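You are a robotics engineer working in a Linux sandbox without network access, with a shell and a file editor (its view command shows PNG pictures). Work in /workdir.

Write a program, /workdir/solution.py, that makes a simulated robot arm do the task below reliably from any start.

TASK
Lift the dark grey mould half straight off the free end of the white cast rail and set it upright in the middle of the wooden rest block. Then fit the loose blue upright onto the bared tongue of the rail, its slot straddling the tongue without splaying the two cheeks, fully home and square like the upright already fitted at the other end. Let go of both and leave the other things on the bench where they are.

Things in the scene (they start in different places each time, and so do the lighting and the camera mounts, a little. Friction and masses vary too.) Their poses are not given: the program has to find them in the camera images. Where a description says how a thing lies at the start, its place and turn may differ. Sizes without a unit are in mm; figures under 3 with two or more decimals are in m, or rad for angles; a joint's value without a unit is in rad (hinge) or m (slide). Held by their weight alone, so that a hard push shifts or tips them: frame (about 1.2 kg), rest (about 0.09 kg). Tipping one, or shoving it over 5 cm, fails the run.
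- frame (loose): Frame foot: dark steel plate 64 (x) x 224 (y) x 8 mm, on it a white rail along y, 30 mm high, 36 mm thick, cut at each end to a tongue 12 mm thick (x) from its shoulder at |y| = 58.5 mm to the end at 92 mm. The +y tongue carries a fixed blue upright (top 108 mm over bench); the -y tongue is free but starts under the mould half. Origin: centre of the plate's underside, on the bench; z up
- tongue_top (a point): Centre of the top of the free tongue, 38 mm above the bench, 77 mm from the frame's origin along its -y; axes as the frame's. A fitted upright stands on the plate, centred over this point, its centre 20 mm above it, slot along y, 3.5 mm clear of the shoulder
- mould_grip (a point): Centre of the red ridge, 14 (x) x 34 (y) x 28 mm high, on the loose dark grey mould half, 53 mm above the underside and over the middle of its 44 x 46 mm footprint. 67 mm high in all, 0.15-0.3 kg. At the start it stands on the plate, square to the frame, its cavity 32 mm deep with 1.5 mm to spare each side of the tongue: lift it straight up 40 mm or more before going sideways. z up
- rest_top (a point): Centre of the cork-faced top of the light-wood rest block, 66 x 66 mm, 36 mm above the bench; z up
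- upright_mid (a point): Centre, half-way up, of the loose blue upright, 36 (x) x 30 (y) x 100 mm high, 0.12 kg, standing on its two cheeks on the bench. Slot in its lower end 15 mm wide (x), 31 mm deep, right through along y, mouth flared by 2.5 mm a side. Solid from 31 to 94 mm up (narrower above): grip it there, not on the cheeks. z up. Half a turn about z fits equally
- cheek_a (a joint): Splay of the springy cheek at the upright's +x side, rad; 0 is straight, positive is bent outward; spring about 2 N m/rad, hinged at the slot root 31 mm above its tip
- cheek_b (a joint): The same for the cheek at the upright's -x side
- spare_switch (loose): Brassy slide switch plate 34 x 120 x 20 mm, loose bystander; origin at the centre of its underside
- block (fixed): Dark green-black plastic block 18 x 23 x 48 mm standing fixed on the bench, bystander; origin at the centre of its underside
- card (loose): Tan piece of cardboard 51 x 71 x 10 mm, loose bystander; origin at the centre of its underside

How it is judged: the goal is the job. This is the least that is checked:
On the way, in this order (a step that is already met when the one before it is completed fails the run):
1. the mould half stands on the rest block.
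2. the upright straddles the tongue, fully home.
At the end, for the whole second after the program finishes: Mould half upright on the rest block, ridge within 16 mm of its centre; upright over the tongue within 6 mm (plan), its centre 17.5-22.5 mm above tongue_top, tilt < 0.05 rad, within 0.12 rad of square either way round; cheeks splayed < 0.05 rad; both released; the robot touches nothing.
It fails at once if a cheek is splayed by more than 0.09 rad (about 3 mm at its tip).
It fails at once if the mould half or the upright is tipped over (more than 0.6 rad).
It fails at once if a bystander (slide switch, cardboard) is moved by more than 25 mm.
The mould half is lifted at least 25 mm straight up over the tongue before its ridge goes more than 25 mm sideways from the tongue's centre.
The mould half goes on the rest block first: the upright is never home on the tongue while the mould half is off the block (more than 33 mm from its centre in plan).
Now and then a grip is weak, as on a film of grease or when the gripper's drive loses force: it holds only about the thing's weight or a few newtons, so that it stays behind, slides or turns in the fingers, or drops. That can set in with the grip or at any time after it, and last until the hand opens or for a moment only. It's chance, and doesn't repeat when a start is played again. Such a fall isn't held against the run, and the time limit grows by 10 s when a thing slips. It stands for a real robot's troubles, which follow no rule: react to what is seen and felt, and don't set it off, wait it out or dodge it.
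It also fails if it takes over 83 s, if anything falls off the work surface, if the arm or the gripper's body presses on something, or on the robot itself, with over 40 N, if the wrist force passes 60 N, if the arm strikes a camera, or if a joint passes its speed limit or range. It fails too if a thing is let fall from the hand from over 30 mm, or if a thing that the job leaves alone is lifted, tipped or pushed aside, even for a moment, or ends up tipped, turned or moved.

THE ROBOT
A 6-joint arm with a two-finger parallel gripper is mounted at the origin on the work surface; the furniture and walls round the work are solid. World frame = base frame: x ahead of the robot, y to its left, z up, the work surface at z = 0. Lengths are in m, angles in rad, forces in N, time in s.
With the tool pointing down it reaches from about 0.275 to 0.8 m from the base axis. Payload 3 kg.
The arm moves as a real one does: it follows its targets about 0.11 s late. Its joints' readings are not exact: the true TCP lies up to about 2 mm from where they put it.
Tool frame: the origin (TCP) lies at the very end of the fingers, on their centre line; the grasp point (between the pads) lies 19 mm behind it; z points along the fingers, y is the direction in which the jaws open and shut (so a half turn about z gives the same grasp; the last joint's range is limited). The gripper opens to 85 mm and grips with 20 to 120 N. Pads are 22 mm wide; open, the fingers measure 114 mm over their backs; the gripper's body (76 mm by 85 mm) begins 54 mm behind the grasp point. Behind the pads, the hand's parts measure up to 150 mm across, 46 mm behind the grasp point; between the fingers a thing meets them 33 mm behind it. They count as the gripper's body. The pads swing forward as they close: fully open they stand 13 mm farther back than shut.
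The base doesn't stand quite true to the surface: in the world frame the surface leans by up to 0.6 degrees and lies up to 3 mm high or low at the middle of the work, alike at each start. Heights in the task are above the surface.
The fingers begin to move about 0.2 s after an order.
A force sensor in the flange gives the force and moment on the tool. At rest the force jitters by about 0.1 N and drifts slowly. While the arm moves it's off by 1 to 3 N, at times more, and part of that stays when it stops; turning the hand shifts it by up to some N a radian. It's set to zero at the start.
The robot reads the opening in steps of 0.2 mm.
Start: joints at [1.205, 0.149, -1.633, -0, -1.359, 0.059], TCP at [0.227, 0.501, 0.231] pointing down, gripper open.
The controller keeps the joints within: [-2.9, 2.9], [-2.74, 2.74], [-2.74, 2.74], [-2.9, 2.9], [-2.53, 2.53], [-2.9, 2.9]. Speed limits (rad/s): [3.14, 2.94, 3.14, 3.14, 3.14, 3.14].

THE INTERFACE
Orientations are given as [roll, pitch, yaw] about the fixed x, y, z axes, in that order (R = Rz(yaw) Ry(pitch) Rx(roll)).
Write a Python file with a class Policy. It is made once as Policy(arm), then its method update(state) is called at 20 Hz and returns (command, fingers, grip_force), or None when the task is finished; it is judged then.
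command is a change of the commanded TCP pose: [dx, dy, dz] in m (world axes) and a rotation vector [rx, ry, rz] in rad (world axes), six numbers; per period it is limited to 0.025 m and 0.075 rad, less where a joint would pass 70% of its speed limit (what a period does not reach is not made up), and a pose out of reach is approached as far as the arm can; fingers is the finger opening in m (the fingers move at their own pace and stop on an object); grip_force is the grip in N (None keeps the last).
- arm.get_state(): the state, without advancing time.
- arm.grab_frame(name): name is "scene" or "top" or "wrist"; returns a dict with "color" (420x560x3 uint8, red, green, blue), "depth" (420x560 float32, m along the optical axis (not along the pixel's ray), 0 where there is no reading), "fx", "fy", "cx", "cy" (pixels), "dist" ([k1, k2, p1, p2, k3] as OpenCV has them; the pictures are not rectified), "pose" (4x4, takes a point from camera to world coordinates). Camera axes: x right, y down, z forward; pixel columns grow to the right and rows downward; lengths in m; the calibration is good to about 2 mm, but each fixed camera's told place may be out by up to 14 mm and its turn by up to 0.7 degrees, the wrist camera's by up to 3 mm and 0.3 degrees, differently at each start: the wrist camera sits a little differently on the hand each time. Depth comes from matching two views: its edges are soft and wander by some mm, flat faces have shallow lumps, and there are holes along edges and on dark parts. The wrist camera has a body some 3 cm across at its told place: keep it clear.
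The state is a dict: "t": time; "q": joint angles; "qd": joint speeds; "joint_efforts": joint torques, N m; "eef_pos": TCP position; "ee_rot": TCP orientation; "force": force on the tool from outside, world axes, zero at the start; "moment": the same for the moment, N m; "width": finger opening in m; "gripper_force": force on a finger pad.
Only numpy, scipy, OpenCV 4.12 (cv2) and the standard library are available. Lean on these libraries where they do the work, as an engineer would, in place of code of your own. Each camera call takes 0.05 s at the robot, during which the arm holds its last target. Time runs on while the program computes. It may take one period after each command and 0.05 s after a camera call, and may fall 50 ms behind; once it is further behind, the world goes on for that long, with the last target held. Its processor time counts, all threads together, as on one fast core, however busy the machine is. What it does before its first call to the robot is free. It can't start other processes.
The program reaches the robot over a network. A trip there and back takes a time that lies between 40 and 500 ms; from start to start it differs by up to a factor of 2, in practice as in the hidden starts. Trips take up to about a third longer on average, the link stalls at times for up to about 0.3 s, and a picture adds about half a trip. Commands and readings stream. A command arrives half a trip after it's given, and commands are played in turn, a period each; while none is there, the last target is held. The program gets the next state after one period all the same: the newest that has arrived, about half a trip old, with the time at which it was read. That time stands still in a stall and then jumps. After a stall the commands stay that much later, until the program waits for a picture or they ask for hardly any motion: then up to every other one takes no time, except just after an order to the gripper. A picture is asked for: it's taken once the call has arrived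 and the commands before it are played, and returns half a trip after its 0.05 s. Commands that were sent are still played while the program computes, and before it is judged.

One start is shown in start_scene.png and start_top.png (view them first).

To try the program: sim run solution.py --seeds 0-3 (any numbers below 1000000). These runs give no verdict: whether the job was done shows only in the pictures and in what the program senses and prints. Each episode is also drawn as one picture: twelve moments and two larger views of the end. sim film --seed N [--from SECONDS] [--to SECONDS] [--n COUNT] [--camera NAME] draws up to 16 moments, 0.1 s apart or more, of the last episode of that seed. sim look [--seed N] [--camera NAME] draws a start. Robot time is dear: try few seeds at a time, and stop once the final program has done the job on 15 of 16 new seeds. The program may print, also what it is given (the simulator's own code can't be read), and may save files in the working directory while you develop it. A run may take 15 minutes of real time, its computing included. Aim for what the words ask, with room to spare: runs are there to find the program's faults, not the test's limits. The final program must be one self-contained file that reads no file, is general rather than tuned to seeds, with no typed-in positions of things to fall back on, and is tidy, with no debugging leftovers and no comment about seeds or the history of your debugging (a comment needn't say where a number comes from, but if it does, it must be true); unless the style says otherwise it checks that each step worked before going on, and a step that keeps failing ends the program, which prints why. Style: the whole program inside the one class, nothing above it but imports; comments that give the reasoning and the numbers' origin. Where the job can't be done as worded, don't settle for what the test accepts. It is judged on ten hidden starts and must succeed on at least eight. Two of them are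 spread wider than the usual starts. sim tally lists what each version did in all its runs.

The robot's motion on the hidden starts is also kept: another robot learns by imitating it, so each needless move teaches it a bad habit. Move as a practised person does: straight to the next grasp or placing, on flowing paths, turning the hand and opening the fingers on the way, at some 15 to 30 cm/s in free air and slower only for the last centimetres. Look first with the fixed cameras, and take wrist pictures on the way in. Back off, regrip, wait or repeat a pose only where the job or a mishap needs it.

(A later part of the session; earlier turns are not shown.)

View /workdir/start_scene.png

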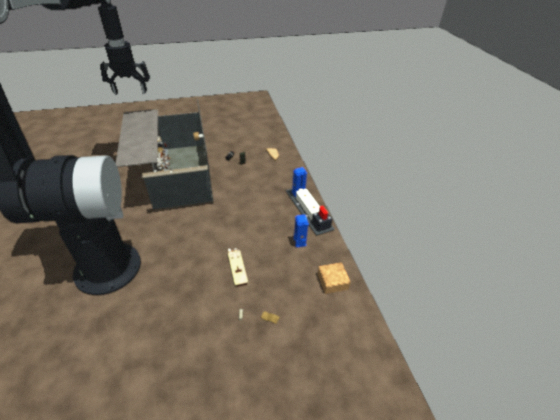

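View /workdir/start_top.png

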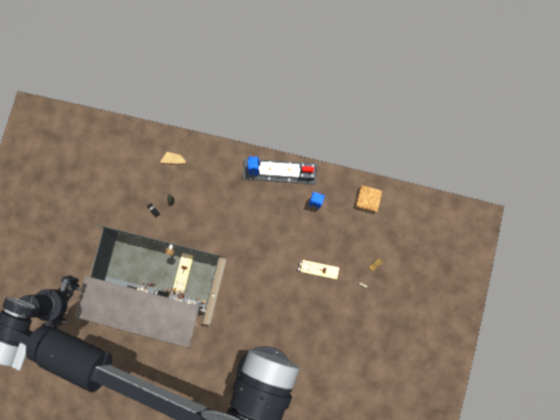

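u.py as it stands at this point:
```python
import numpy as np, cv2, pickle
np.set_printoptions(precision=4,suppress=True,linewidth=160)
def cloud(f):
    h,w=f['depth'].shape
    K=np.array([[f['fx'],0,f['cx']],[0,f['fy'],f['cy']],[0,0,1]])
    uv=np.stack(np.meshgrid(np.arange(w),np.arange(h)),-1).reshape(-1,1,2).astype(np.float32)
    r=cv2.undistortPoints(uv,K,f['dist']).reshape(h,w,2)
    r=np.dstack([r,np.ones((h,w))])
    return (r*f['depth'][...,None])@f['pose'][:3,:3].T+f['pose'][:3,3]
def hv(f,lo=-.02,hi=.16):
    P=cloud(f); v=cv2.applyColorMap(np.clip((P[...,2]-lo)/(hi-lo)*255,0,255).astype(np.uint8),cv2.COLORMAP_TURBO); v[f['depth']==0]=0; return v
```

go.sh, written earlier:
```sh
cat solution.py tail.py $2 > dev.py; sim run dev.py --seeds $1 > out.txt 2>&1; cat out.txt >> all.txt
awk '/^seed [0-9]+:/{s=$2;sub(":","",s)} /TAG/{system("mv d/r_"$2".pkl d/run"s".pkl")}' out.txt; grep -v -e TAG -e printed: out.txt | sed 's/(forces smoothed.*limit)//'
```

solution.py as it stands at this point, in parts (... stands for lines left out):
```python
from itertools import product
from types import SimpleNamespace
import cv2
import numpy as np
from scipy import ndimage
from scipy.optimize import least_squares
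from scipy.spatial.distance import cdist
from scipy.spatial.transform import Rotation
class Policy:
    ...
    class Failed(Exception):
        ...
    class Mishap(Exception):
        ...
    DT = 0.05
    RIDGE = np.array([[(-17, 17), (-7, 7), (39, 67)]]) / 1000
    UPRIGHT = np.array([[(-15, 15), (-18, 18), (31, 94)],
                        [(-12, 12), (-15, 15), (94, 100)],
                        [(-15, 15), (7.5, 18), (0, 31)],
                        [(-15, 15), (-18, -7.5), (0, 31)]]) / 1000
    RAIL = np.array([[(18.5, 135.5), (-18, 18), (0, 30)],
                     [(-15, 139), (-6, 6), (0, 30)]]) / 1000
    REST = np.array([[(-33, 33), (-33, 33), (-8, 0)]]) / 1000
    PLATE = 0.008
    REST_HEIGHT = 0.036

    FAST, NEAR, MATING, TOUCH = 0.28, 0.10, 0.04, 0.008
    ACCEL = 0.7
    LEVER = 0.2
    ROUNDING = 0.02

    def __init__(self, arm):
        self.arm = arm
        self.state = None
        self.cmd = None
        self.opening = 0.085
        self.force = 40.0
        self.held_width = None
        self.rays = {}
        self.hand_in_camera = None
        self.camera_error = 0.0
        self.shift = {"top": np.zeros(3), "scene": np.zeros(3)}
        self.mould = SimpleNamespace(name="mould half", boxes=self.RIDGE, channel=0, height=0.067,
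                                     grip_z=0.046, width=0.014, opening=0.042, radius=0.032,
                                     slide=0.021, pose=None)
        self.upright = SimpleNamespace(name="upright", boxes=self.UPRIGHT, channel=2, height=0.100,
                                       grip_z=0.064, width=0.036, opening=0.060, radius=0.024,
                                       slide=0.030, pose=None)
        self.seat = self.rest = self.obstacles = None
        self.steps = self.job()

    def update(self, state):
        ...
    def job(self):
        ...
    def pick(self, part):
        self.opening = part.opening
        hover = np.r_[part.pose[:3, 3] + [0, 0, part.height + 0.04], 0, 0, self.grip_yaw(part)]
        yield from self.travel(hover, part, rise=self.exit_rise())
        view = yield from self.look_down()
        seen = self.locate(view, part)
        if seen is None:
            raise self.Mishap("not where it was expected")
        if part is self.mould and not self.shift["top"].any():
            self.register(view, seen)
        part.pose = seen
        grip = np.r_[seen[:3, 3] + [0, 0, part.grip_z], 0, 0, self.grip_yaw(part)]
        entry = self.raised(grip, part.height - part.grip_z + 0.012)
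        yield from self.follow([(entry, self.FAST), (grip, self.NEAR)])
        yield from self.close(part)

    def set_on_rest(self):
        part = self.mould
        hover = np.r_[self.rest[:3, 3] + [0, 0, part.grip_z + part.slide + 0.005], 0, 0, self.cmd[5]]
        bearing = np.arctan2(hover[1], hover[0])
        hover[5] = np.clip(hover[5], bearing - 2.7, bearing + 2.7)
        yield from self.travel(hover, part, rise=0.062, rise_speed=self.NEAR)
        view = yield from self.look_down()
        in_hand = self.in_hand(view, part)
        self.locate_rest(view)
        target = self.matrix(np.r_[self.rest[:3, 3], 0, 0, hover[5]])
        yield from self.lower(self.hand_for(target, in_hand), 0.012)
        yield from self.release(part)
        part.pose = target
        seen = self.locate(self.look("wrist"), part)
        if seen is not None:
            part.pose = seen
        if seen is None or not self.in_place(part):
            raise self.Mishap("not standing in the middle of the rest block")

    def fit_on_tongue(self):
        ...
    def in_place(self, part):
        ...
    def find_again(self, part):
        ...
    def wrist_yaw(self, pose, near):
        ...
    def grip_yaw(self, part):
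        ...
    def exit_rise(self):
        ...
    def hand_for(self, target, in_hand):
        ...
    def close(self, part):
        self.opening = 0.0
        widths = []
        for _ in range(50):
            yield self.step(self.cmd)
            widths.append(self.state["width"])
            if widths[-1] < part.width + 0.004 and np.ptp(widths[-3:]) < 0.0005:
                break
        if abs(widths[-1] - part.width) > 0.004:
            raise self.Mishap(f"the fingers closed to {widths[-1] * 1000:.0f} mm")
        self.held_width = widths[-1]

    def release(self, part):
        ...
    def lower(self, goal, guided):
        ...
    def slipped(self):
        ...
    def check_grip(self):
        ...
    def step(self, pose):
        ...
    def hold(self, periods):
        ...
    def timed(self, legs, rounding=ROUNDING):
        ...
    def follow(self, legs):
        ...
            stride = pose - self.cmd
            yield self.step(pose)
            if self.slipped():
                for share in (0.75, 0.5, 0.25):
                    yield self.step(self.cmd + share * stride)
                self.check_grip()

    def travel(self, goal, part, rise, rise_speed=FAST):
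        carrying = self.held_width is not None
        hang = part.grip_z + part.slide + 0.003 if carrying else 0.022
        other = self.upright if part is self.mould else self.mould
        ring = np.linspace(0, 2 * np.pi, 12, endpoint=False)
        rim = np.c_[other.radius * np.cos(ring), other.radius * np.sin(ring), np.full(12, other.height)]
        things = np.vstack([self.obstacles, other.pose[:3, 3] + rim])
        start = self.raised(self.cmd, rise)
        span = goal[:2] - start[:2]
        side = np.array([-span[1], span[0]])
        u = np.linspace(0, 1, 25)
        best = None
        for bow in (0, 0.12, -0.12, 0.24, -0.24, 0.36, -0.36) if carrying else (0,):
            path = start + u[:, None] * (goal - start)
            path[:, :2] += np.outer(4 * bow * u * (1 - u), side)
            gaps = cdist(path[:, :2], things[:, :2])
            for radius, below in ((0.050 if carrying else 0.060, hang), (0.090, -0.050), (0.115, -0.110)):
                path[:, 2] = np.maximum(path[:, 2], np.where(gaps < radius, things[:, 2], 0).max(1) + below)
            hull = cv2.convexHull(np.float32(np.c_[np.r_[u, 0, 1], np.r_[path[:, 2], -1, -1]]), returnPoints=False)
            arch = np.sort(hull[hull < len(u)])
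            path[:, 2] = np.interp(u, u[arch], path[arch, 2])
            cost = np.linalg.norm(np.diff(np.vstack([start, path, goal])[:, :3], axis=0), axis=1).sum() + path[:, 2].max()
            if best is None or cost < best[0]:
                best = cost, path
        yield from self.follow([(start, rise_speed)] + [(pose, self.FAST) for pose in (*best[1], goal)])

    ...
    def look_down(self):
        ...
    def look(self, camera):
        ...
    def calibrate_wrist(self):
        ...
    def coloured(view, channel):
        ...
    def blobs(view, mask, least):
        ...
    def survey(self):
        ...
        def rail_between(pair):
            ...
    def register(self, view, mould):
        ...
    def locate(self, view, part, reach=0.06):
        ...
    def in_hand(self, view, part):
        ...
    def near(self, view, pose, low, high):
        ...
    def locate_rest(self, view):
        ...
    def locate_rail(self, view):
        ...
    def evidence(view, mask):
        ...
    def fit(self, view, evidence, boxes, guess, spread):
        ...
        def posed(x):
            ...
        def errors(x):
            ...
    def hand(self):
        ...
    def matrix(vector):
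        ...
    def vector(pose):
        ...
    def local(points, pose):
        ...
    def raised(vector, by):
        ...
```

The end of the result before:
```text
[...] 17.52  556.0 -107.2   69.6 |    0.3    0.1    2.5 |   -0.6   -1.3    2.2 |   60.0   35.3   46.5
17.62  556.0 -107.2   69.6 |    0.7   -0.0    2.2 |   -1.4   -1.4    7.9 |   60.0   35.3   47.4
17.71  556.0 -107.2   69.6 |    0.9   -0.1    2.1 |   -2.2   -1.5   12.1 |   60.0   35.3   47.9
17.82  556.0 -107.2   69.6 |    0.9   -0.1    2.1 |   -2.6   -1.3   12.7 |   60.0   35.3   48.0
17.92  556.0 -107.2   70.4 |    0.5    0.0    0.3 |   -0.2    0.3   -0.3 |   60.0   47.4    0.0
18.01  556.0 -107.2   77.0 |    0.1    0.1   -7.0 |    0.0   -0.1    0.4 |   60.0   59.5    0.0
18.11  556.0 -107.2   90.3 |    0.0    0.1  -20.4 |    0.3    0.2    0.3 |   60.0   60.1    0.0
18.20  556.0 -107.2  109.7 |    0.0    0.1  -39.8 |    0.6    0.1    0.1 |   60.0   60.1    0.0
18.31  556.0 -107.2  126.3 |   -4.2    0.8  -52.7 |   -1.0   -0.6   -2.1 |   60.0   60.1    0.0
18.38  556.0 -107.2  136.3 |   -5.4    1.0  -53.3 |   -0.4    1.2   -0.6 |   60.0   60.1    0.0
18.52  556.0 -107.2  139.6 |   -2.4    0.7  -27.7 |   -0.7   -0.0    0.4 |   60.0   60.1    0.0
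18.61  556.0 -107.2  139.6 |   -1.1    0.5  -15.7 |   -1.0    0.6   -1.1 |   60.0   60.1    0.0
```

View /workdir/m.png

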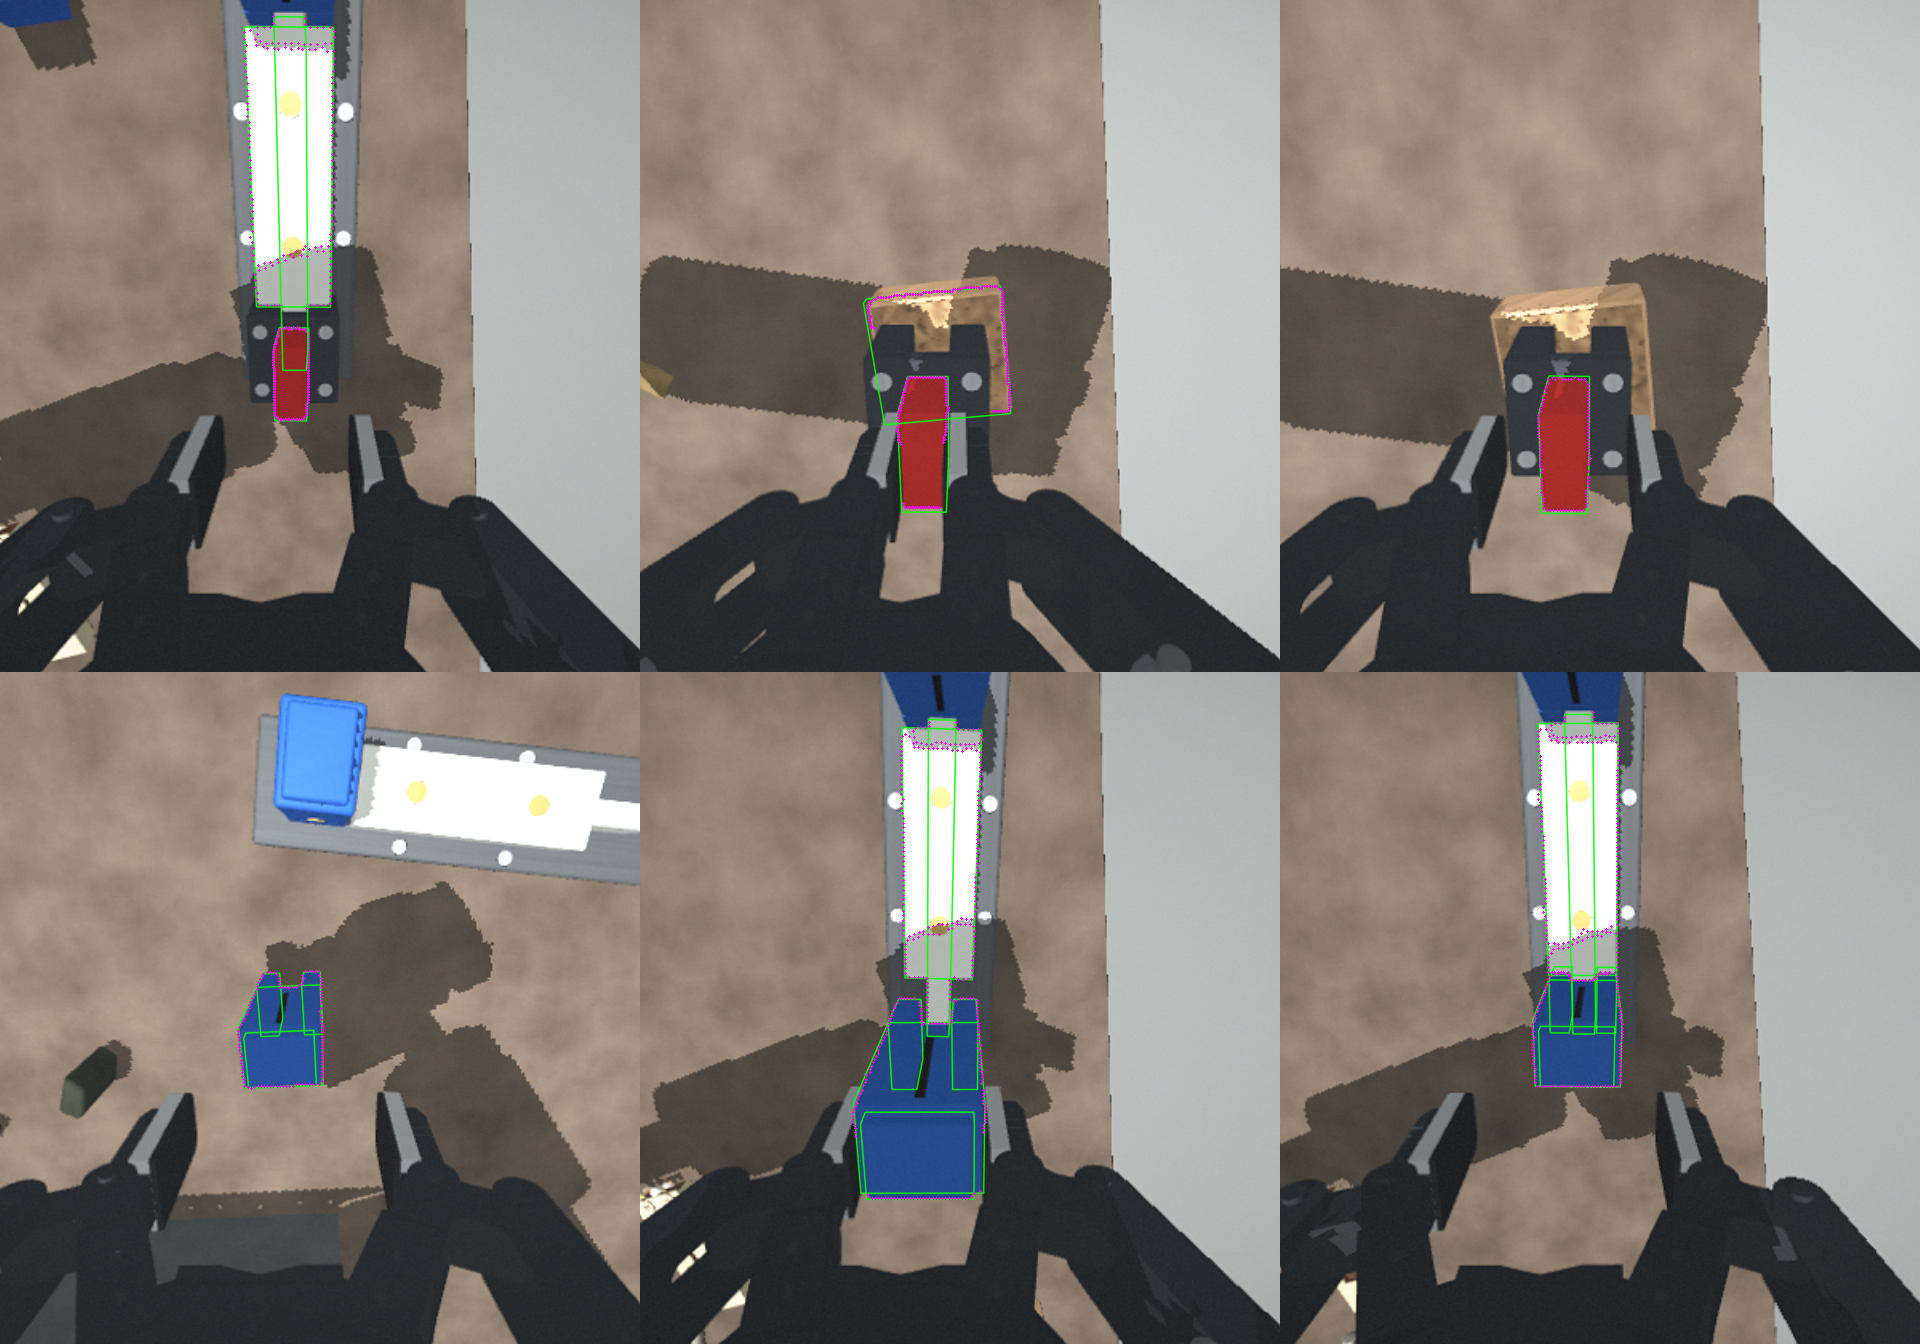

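```bash
cd /workdir; python3 -c "
from u import *
np.set_printoptions(precision=1)
fr,log,fits,txt=pickle.load(open('d/run0.pkl','rb'))
from scipy.optimize import least_squares
Q=np.array([l[0]['q'] for l in log]);P=np.array([l[0]['eef_pos'] for l in log])
for a,b in((5.3,6.1),(15.3,16.5),(17.9,18.7),(7.1,8.3)):
  q0=None
  for st,c,o in log:
    if a<st['t']<b:
      if q0 is None:q0=st['q'];print(q0*1000)
      e=st['ee_rot'].copy();e[0]=e[0]%(2*np.pi)-np.pi
      print('%.2f %.1f'%(st['t'],c[2]*1000),st['eef_pos']*1000,e*1000,(st['q']-q0)*1000,st['joint_efforts'][:3])
"
```

```text
[ -146.    373.3 -1742.4     1.6 -1025.8 -1312.6]
5.35 66.3 [ 558.  -114.3   53.8] [   0.2   -1.4 1165.8] [0. 0. 0. 0. 0. 0.] [-11.3 -19.3   7. ]
5.41 71.3 [ 558.  -114.3   53.8] [   0.2   -1.4 1165.8] [-0. -0.  0.  0.  0. -0.] [-11.3 -31.5   8.9]
5.46 76.3 [ 558.  -114.3   53.8] [   0.2   -1.4 1165.8] [ 0. -0. -0. -0. -0.  0.] [-11.3 -53.3  12.6]
5.51 81.2 [ 557.6 -114.2   54.1] [   1.1   -1.2 1165.8] [-0.  -0.6 -0.2  0.1 -1.3  0. ] [-11.3 -69.7  18.2]
5.55 86.2 [ 556.4 -114.1   55.6] [   4.3   -0.4 1165.8] [-0.  -3.2 -0.2  0.  -7.2  0. ] [-11.3 -73.6  24.6]
5.60 91.2 [ 554.3 -113.8   58.9] [   9.     0.9 1165.8] [ -0.   -9.   -0.2   0.  -17.9   0. ] [-11.3 -69.1  33.6]
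5.64 96.2 [ 553.1 -113.6   62.9] [  11.4    1.5 1165.8] [ -0.  -15.4   0.7   0.  -27.6   0. ] [-11.2 -64.4  35.6]
5.71 101.1 [ 553.6 -113.6   71.2] [   9.9    1.1 1165.8] [ -0.  -26.6   5.3   0.1 -41.9  -0. ] [-11.1 -58.1  33.1]
5.75 105.9 [ 554.7 -113.8   76.9] [   7.4    0.4 1165.9] [  0.  -33.5   9.3   0.1 -50.2  -0. ] [-11.1 -55.7  31.4]
5.81 110.0 [ 556.  -114.    84.6] [   4.2   -0.4 1165.9] [  0.  -42.6  15.    0.1 -61.7   0. ] [-11.1 -54.6  30.8]
5.85 113.4 [ 556.7 -114.1   89.7] [   2.6   -0.9 1165.9] [  0.  -48.6  18.8   0.1 -69.8   0. ] [-12.1 -54.4  30.5]
5.90 115.2 [ 557.2 -114.2   95.4] [   1.2   -1.2 1165.9] [ -0.  -55.3  23.    0.1 -79.3  -0. ] [-14.8 -54.5  30.5]
5.95 115.4 [ 557.4 -114.8  100.7] [   0.6   -1.4 1164.9] [ -1.  -61.5  26.9   0.1 -88.8  -0. ] [-15.9 -53.9  30.6]
6.00 115.3 [ 557.1 -116.2  105.6] [   0.4   -1.5 1163.9] [ -3.7 -67.2  30.5   0.1 -97.8  -1.7] [-18.1 -52.6  30.3]
6.05 115.2 [ 556.6 -119.   109.8] [   0.    -1.6 1165.3] [  -8.7  -72.3   33.5    0.1 -105.6   -8. ] [-21.  -50.   29.7]
[ -112.9   256.4 -1695.4    -0.6 -1184.1 -1240.8]
15.35 134.8 [558.2 -96.  141.4] [  -5.5   -1.3 1128.1] [0. 0. 0. 0. 0. 0.] [-10.2  -6.   28.9]
15.38 134.8 [558.5 -98.3 140.7] [  -4.6   -0.9 1143.9] [ -3.9   3.1   2.1   0.   -0.  -19.7] [-9.8 -7.8 29.3]
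15.45 134.0 [ 558.6 -101.5  139.1] [  -2.5   -0.2 1166.4] [ -9.5   8.    4.9   0.   -0.  -47.8] [ -9.4 -10.8  30.2]
15.76 131.7 [ 559.  -106.9  136.4] [   1.4    0.9 1181.2] [-18.8  17.3  10.1   0.   -0.  -71.9] [-11.8  -6.7  31. ]
15.81 127.7 [ 558.9 -107.3  136.1] [   1.7    1.  1180.5] [-19.6  18.   10.5   0.    0.  -72. ] [-11.8  -6.7  31. ]
15.87 123.1 [ 559.3 -107.8  135.8] [   0.8    0.7 1179.7] [-20.4  18.7  10.7   0.    1.5 -72. ] [-12.1  -5.5  29.5]
15.90 118.4 [ 559.6 -108.1  135.5] [  -0.     0.5 1179.3] [-20.9  19.2  10.7   0.    2.8 -72. ] [-12.4  -4.5  25.9]
15.95 113.6 [ 560.3 -108.6  135. ] [  -1.8    0.  1178.5] [-21.6  20.   10.7   0.    5.5 -72. ] [-12.7  -3.2  17.4]
16.01 110.3 [ 561.6 -109.5  134.1] [  -5.6   -1.2 1174.4] [-22.8  21.6  10.6   0.2  11.2 -69.2] [-12.8  -1.9   2.5]
16.07 108.2 [ 562.3 -109.4  131. ] [  -7.7   -5.2 1166.5] [-24.4  24.    7.2   3.8  20.  -64.2] [-12.2   0.4   0.8]
16.12 106.3 [ 561.2 -108.7  126.2] [  -6.    -8.8 1159.7] [-25.6  27.    0.8   8.1  28.7 -60.4] [-11.7   0.6   5.1]
16.17 104.3 [ 559.5 -108.1  120.5] [  -2.6  -10.7 1154.7] [-26.6  30.8  -6.4  11.1  37.1 -57.7] [-11.4  -2.9   9.6]
16.22 102.3 [ 557.9 -107.8  115.3] [   0.6  -11.2 1151.7] [-27.2  34.9 -12.5  12.6  44.3 -56. ] [-11.4  -7.6  11.7]
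16.25 100.3 [ 557.1 -107.7  112.5] [   2.3  -11.2 1150.5] [-27.4  37.4 -15.5  13.1  48.2 -55.3] [-11.4  -9.1  11.5]
16.32 98.3 [ 556.4 -107.5  108.5] [   3.9  -11.3 1149.2] [-27.5  41.4 -19.2  13.8  54.4 -54.6] [-11.7  -8.4   9.5]
16.36 96.3 [ 556.4 -107.4  106.7] [   4.   -11.6 1148.9] [-27.5  43.4 -20.6  14.1  57.8 -54.3] [-11.6  -7.1   8.4]
16.40 94.3 [ 556.5 -107.4  105.1] [   3.7  -11.8 1148.6] [-27.5  45.2 -21.9  14.3  61.2 -54.2] [-11.5  -5.9   7.7]
16.40 92.3 [ 556.5 -107.4  105.1] [   3.7  -11.8 1148.6] [-27.5  45.2 -21.9  14.3  61.2 -54.2] [-11.5  -5.9   7.7]
[ -140.4   343.7 -1740.8    15.1 -1056.5 -1294.9]
17.92 70.4 [ 556.5 -107.1   70.7] [   3.1  -12.8 1147. ] [0. 0. 0. 0. 0. 0.] [-9.2 -6.8  7.1]
17.96 72.9 [ 556.2 -107.1   70.3] [   3.8  -12.5 1147. ] [ 0.   0.5 -0.4  0.   0.1  0. ] [-9.1 -7.6  7.4]
18.01 77.0 [ 556.  -107.1   70. ] [   4.4  -12.4 1147. ] [ 0.   0.8 -0.6  0.   0.1  0. ] [-9.  -7.6  7.2]
18.05 82.8 [ 556.  -107.1   69.9] [   4.5  -12.3 1147. ] [ 0.   1.  -0.6  0.   0.1 -0. ] [-8.9 -7.8  7.1]
18.11 90.3 [ 556.  -107.1   69.9] [   4.5  -12.3 1147. ] [ 0.   1.  -0.6  0.   0.1  0. ] [ -8.8 -14.1   8.4]
18.16 99.4 [ 556.  -107.1   69.9] [   4.5  -12.3 1147. ] [ 0.   1.  -0.6  0.   0.1  0. ] [ -8.7 -30.5  11.7]
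18.20 109.7 [ 556.  -107.1   69.9] [   4.6  -12.3 1147. ] [ 0.   1.  -0.6  0.   0.   0. ] [ -8.6 -52.9  16.5]
18.26 118.9 [ 554.4 -106.8   70.6] [   8.9  -11.1 1147. ] [-0.  -0.3 -0.6  0.  -5.8  0. ] [ -8.5 -74.8  27.3]
18.31 126.3 [ 551.7 -106.4   73.6] [  15.6   -9.3 1147.1] [ -0.   -5.3  -0.3   0.  -18.   -0. ] [ -8.4 -77.8  37.2]
18.37 132.1 [ 550.5 -106.2   81.4] [  18.9   -8.4 1147.3] [ -0.  -15.9   3.7   0.  -36.1   0. ] [ -8.3 -74.3  38.4]
18.38 136.3 [ 550.5 -106.2   82.9] [  18.8   -8.5 1147.3] [ -0.  -17.8   4.7   0.  -38.8   0. ] [ -8.3 -72.   37.4]
18.38 138.7 [ 550.5 -106.2   82.9] [  18.8   -8.5 1147.3] [ -0.  -17.8   4.7   0.  -38.8   0. ] [ -8.3 -72.   37.4]
18.52 139.6 [ 553.5 -106.5  111.8] [  11.2  -11.  1148.1] [  0.  -51.5  26.6   0.  -86.5   0. ] [ -8.3 -41.1  26.5]
18.57 139.6 [ 554.3 -106.6  119.4] [   8.9  -11.8 1148.2] [  0.  -59.9  32.7   0.  -98.5   0. ] [ -8.2 -39.3  26.2]
18.61 139.6 [ 554.8 -106.7  123.9] [   7.3  -12.3 1148.4] [   0.   -64.9   36.4    0.  -105.5   -0. ] [ -8.1 -46.8  29.1]
18.67 139.6 [ 555.  -106.7  129.1] [   7.   -12.4 1148.5] [   0.   -70.3   41.1    0.  -115.3    0. ] [ -8.  -50.1  30.3]
[ -603.8   413.1 -1546.7     1.7 -1172.6 -1766.6]
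7.16 107.6 [ 493.  -378.7  118.2] [  -9.4    0.3 1162.2] [0. 0. 0. 0. 0. 0.] [-8.  -7.3 27.3]
7.21 107.6 [ 491.1 -383.9  115.7] [  -6.9   -0.2 1162.3] [-8.6  8.8  6.2  0.  -0.  -8.7] [ -7.7 -13.3  28. ]
7.25 106.9 [ 489.7 -386.7  113.3] [  -4.    -0.7 1162.5] [-13.6  15.1   9.6   0.   -0.  -13.9] [ -7.3 -18.5  29. ]
7.49 104.7 [ 487.8 -389.5  108.5] [   2.6   -2.2 1165.2] [-18.9  25.8  13.6   0.   -0.  -22. ] [ -8.9 -12.   31.7]
7.53 100.9 [ 487.9 -389.5  108.6] [   2.4   -2.1 1165.4] [-18.9  25.8  13.8   0.   -0.  -22.1] [ -8.7 -10.9  31.6]
7.58 96.4 [ 488.  -389.6  108.7] [   2.1   -2.1 1165.8] [-18.9  25.8  14.    0.   -0.  -22.6] [-11.3  -5.9  31.8]
7.63 93.1 [ 488.1 -389.8  108.5] [   2.2   -2.1 1167.4] [-19.   26.5  14.4   0.    0.3 -24.4] [-16.   -3.   31.5]
7.69 91.1 [ 488. -391.  107.] [   1.3   -2.7 1169.4] [-21.1  29.3  15.    0.9   3.1 -28.7] [-16.1   0.3  30.3]
7.74 89.1 [ 488.  -392.   104.2] [   0.2   -6.4 1169.2] [-24.3  33.7  15.3   5.1   7.5 -33.3] [-13.2  -3.   29.1]
7.79 87.2 [ 488.  -392.8  100.5] [  -0.6  -10.6 1167.7] [-27.6  39.1  15.3   9.7  12.7 -37.1] [-10.6 -10.3  25.4]
7.83 85.2 [ 488.  -393.6   97.7] [  -1.1  -12.6 1166.7] [-29.6  43.5  15.3  12.   17.1 -39.1] [-10.  -15.2  21.9]
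7.88 83.3 [ 488.2 -394.3   95.4] [  -1.6  -13.4 1166.3] [-30.8  47.1  15.3  13.   21.  -40.3] [-10.2 -16.9  18.2]
7.94 82.4 [ 488.7 -395.1   92.8] [  -2.9  -13.6 1166.1] [-31.6  51.3  15.3  13.6  26.4 -41.2] [-11.1 -15.   11.5]
7.98 82.0 [ 489.2 -395.4   91.6] [  -4.1  -13.6 1166.2] [-31.7  53.1  15.3  13.9  29.4 -41.5] [-11.5 -13.2   6.8]
8.04 81.6 [ 489.6 -395.7   89.8] [  -5.4  -13.6 1166.2] [-31.7  55.3  14.4  14.2  33.7 -41.8] [-11.5 -11.1   5.8]
8.09 81.2 [ 489.4 -395.4   87.8] [  -5.1  -13.8 1166.2] [-31.7  57.   12.4  14.4  37.1 -41.9] [-11.3 -12.4   7.8]
8.12 80.9 [ 489.  -395.1   86.4] [  -4.2  -14.1 1166.2] [-31.7  58.1  10.8  14.5  38.8 -41.9] [-11.3 -13.8   9. ]
8.19 80.5 [ 488.2 -394.4   84.2] [  -2.2  -14.7 1166.1] [-31.7  59.6   8.2  14.7  40.9 -42. ] [-11.2 -14.5   9.8]
8.23 80.1 [ 487.8 -394.2   83.4] [  -1.4  -14.9 1166.1] [-31.7  60.2   7.1  14.7  41.7 -42. ] [-11.1 -13.8   9.5]
8.29 79.7 [ 487.6 -394.    82.7] [  -1.  -15. 1166.] [-31.7  60.7   6.2  14.8  42.7 -42. ] [-11.1 -12.8   8.9]
```

```bash
cd /workdir; cat > t2.py <<'E'

def job(s):
    s.cmd=s.vector(s.hand()); s.look('wrist'); s.look('top')
    base=np.array([.56,-.2,.12,0,0,1.4])
    yield from s.follow([(np.r_[.5,0,.23,0,0,1.3],.28),(s.raised(base,.05),.28)])
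    for name,pre,legs in [('A',0,[(.05,.1)]),('B',.002,[(.05,.1)]),('C',.004,[(.05,.1)]),('D',0,[(.006,.012),(.05,.08)]),('E',0,[(.010,.025),(.05,.08)]),('F',.002,[(.006,.015),(.05,.08)]),('G',.003,[(.008,.02),(.05,.1)])]:
        yield from s.follow([(base,.1)]); yield from s.hold(2)
        n=len(s.log)
        yield s.step(s.raised(base,pre)); yield from s.hold(11)
        for p in s.timed([(s.raised(base,z),v) for z,v in legs]): yield s.step(p)
        yield from s.hold(6)
        P=np.array([l[0]['eef_pos'] for l in s.log[n+6:]])-base[:3]
        print(name,'z',P[:,2]*1000);print(name,'x',P[:,0]*1000)
Policy.job=job
E
bash go.sh 900 t2.py
```

```text
seed 900: ran (22.35 s)
  peaks : {'wrist_N': 1.68, 'joint_speed': 0.22}
    A z [ 0.4  0.4  0.4  0.3  0.3  0.3  0.3  0.3  0.3  0.3  0.3  0.3  0.9  4.1  9.6 16.3 22.1 28.7 35.7 41.  44.7 48.1 50.1 50.6 50.6]
    A x [ 0.1  0.2  0.2  0.2  0.2  0.1  0.1  0.1  0.1  0.1  0.1 -0.1 -1.5 -3.8 -4.  -2.9 -1.8 -0.9 -0.4 -0.2 -0.1  0.1  0.3  0.2  0.1]
    B z [ 0.5  0.5  0.5  0.5  0.5  0.5  0.5  0.5  0.5  0.5  0.6  1.2  4.1  8.7 15.5 20.6 27.3 31.7 36.7 42.2 45.6 49.  50.3 50.8 50.8]
    B x [-0.3 -0.3 -0.3 -0.3 -0.3 -0.3 -0.3 -0.3 -0.3 -0.3 -1.1 -1.9 -3.  -2.9 -1.9 -1.2 -0.5 -0.3 -0.1 -0.1 -0.   0.2  0.3  0.3  0.2]
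    C z [ 0.5  0.5  0.5  0.5  0.5  0.5  1.   1.5  2.1  2.5  3.6  5.7  9.7 14.3 18.4 23.5 29.3 33.3 38.  42.4 46.8 49.5 50.8 51.  51. ]
    C x [-0.  -0.3 -0.8 -1.1 -1.2 -1.3 -1.3 -1.3 -1.2 -1.2 -1.1 -0.9 -0.7 -0.5 -0.2  0.1  0.3  0.3  0.3  0.3  0.4  0.5  0.6  0.5  0.4]
    D z [ 0.5  0.5  0.5  0.5  0.5  0.5  0.5  0.5  0.5  0.5  0.5  0.5  0.5  0.5  0.5  0.5  0.5  0.5  0.6  1.2  2.2  4.1  7.4 12.6 16.6 21.4 25.9 30.8 34.8 38.  41.9 45.6 48.5
     50.3 50.8 50.9]
    D x [ 0.2  0.2  0.2  0.2  0.2  0.3  0.3  0.3  0.3  0.3  0.3  0.3  0.3  0.3  0.3  0.3 -0.2 -0.9 -1.5 -1.9 -2.2 -2.6 -2.4 -1.7 -1.1 -0.4 -0.1  0.1  0.1  0.2  0.2  0.2  0.4
      0.6  0.6  0.5]
    E z [ 0.4  0.4  0.4  0.4  0.4  0.4  0.4  0.4  0.4  0.4  0.4  0.4  0.4  0.4  0.5  1.3  2.5  4.3  7.2 11.2 15.7 21.2 25.  29.4 34.4 37.7 41.7 46.  48.5 50.2 50.9 50.9]
    E x [ 0.   0.1  0.1  0.1  0.1  0.1  0.1  0.1  0.1  0.1  0.1  0.1  0.1 -0.4 -1.6 -2.6 -3.1 -3.  -2.5 -1.9 -1.3 -0.8 -0.5 -0.2 -0.1 -0.1 -0.   0.   0.2  0.3  0.4  0.2]
    F z [ 0.5  0.5  0.5  0.5  0.5  0.5  0.5  0.5  0.5  0.5  0.5  0.5  0.9  1.6  2.3  3.5  5.   7.1 11.2 16.1 19.8 24.8 29.  33.  36.3 40.2 44.6 47.3 49.7 50.9 51. ]
    F x [-0.3 -0.3 -0.3 -0.3 -0.3 -0.3 -0.2 -0.1 -0.1 -0.  -0.2 -0.2 -1.3 -1.5 -1.7 -1.8 -1.6 -1.3 -0.9 -0.5 -0.2  0.1  0.2  0.2  0.2  0.2  0.2  0.3  0.5  0.6  0.5]
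    G z [ 0.5  0.5  0.5  0.5  0.5  0.5  0.5  0.5  0.5  0.6  1.   1.8  2.7  4.   5.8  7.1  9.4 12.2 15.4 20.  25.9 31.  35.9 40.6 44.9 47.8 50.  51.  51. ]
    G x [ 0.   0.   0.   0.  -0.1 -0.5 -0.8 -0.8 -0.9 -1.  -1.1 -1.2 -1.5 -1.3 -0.8 -0.5 -0.3 -0.3 -0.3 -0.2  0.1  0.3  0.4  0.5  0.5  0.6  0.7  0.7  0.6]
seed 900 drawn, picture: /workdir/pics/film_7_900.png
1 run
```

```bash
cd /workdir; python3 - <<'E'
s=open('solution.py').read()
def rep(a,b):
    global s
    assert s.count(a)==1,a
    s=s.replace(a,b)
rep("""        part.pose = seen
        grip = np.r_[seen[:3, 3] +""","""        part.pose = seen
        along, across, up = self.local(seen[:3, 3], self.seat)
        if abs(along) < 0.02 and abs(across) < 0.003 and up < 0.01:
            part.pose = self.seat @ self.matrix([along, 0, up, 0, 0, 0])
        grip = np.r_[part.pose[:3, 3] +""")
rep("""        widths = []
        for _ in range(50):
            yield self.step(self.cmd)
""","""        lead = self.raised(self.cmd, 0.004)
        lead[:2] *= 1 + 0.0008 / np.hypot(*lead[:2])
        widths = []
        for _ in range(50):
            yield self.step(lead)
""")
rep("""        start = self.raised(self.cmd, rise)
""","""        start = self.raised(self.cmd, rise)
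        legs = [(start, self.FAST)]
        if carrying:
            start[:2] = part.pose[:2, 3]
            legs = [(self.raised(start, 0.010 - rise), self.NEAR), (start, self.NEAR)]
""")
rep("[(start, rise_speed)] +","legs +")
rep(", rise, rise_speed=FAST)",", rise)")
rep("rise=0.062, rise_speed=self.NEAR","rise=0.060")
rep("self.force = 40.0","self.force = 25.0")
rep("0.28, 0.10, 0.04, 0.008","0.28, 0.10, 0.032, 0.008")
open('solution.py','w').write(s)
E
cat >> tail.py <<'E'
    def locate_rail(s,v):
        a=s.seat.copy(); r=super().locate_rail(v); s.say('rail',s.vector(np.linalg.inv(a)@s.seat)*1000,'m %.2f'%s.fits[-1][4],show=True); return r
    def lower(s,goal,guided):
        n=len(s.log); r=yield from super().lower(goal,guided)
        P=s.local(np.array([l[0]['eef_pos'] for l in s.log[n:]]),s.matrix(goal*[1,1,1,0,0,1]))*1000; k=P[:,2]<guided*1000-8
        if k.any(): s.say('lower err',abs(P[k,:2]).max(0),'end z %.1f'%P[-1,2],show=True)
        return r
    def register(s,v,m):
        super().register(v,m); s.say('shift',s.shift['top']*1000,'cam %.1f'%(s.camera_error*1000),'mould',s.vector(np.linalg.inv(s.seat)@m)*1000,show=True)
E
bash go.sh 1-6
```

```text
seed 1: stopped at 1.78 s: the force at the wrist passed 60 N (1.78 s, 0.11 s of it while the program computed)
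  peaks : {'wrist_N': 63.95, 'joint_speed': 0.28}
seed 2: ran (17.67 s, 0.17 s of it while the program computed)
  peaks : {'wrist_N': 15.3, 'joint_speed': 0.38}
    3.56 rail [  0.9  -0.3   0.1   0.    0.  -40. ] m 0.83
    3.56 shift [-11.8  -6.3  -1.5] cam -0.5 mould [-7.   0.  -0.1  0.   0.  -7.6]
    6.59 in hand mould half [ -1.3  -0.2 -47.2   0.   12.9   0. ]
    7.81 lower err [0.2 0.1] end z 0.3
    8.15 in place mould half True [   0.9   -0.3    0.1    0.     0.  -160. ]
    12.89 in hand upright [  0.1  -0.1 -65.5   0.8   4.2  -0.7]
    12.89 rail [ 0.1  0.3  0.1  0.   0.  -0.4] m 0.81
    15.06 lower err [0.2 0.5] end z -0.3
    16.17 rail [-0.  -0.  -0.3  0.   0.   0.1] m 0.82
    16.17 in place upright True [-0.1 -0.2  0.3  2.3 14.  -2.4]
    Done.
seed 3: ran (18.56 s, 0.31 s of it while the program computed)
  peaks : {'wrist_N': 22.43, 'joint_speed': 0.32}
    3.69 rail [ -2.1  -0.1   0.    0.    0.  -28.4] m 0.85
    3.69 shift [-1.2 14.2 -0.1] cam -0.3 mould [ -9.3  -0.2  -0.    0.    0.  -14.4]
    6.77 in hand mould half [ -1.1  -0.1 -47.3   0.    6.5  -0. ]
    8.00 lower err [0.2 0.2] end z 0.2
    8.39 in place mould half True [   0.3    0.2   -0.     0.     0.  1415.2]
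    13.13 in hand upright [  0.2  -1.8 -64.9 -18.6   4.6   7.1]
    13.13 rail [-2.4  0.3 -0.   0.   0.   0.1] m 0.85
    15.57 lower err [0.3 1. ] end z 0.0
    16.87 rail [ 0.1 -0.1  0.2  0.   0.  -2.8] m 0.89
    16.87 in place upright True [ 0.1 -0.3  0.1  0.4  5.8  2.1]
    Done.
seed 4: ran (19.22 s, 0.29 s of it while the program computed)
  peaks : {'wrist_N': 15.83, 'joint_speed': 0.33}
    3.00 rail [  0.5  -0.1   0.2   0.    0.  -24.6] m 0.42
    3.00 shift [10.9 -4.1 -2.7] cam -0.2 mould [ -6.7  -0.   -0.2   0.    0.  -14. ]
    6.21 in hand mould half [ -1.8  -0.1 -48.5  -0.   18.9   0. ]
    7.45 lower err [0.3 0.7] end z 0.5
    7.80 in place mould half True [   1.2   -0.8   -0.2    0.     0.  -364. ]
    14.25 in hand upright [  0.1  -0.4 -65.8  -3.2  12.8   5.4]
    14.25 rail [  0.2   2.3  -0.    0.    0.  -15.9] m 0.53
    16.51 lower err [0.8 0.1] end z -0.0
    17.66 rail [-0.2  0.2  0.2  0.   0.  -1.5] m 0.47
    17.66 in place upright True [ 0.1 -0.2 -0.1  2.  20.   0.1]
    Done.
seed 5: stopped at 2.48 s: the force at the wrist passed 60 N (2.48 s, 0.17 s of it while the program computed)
  peaks : {'wrist_N': 64.01, 'joint_speed': 0.29}
seed 6: ran (19.69 s, 0.23 s of it while the program computed)
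  peaks : {'wrist_N': 21.59, 'joint_speed': 0.44}
    3.53 rail [  3.6  -0.4  -0.    0.    0.  -35.2] m 0.47
    3.53 shift [-0.4  4.6  1.4] cam -1.1 mould [-6.7  0.2  0.   0.   0.  -2.5]
    6.70 in hand mould half [ -1.5  -0.1 -47.6   0.   14.1  -0. ]
    7.97 lower err [0.2 0.9] end z 0.3
    8.38 in place mould half True [   0.9    0.7   -0.     0.     0.  1110.2]
    14.29 in hand upright [  0.8  -0.9 -65.6  -8.1  10.9   4.2]
    14.29 rail [ 1.7  0.2  0.2  0.   0.  -7. ] m 0.60
    16.70 lower err [0.4 0.2] end z -0.3
    18.00 rail [ 0.7 -0.7 -0.3  0.   0.   3.8] m 0.37
    18.00 in place upright True [ -0.   -0.7   0.2   0.3 -14.8   3.4]
    Done.
seed 1 drawn, picture: /workdir/pics/film_13_1.png
seed 2 drawn, picture: /workdir/pics/film_13_2.png
seed 3 drawn, picture: /workdir/pics/film_13_3.png
seed 4 drawn, picture: /workdir/pics/film_13_4.png
seed 5 drawn, picture: /workdir/pics/film_13_5.png
seed 6 drawn, picture: /workdir/pics/film_13_6.png
6 run
```

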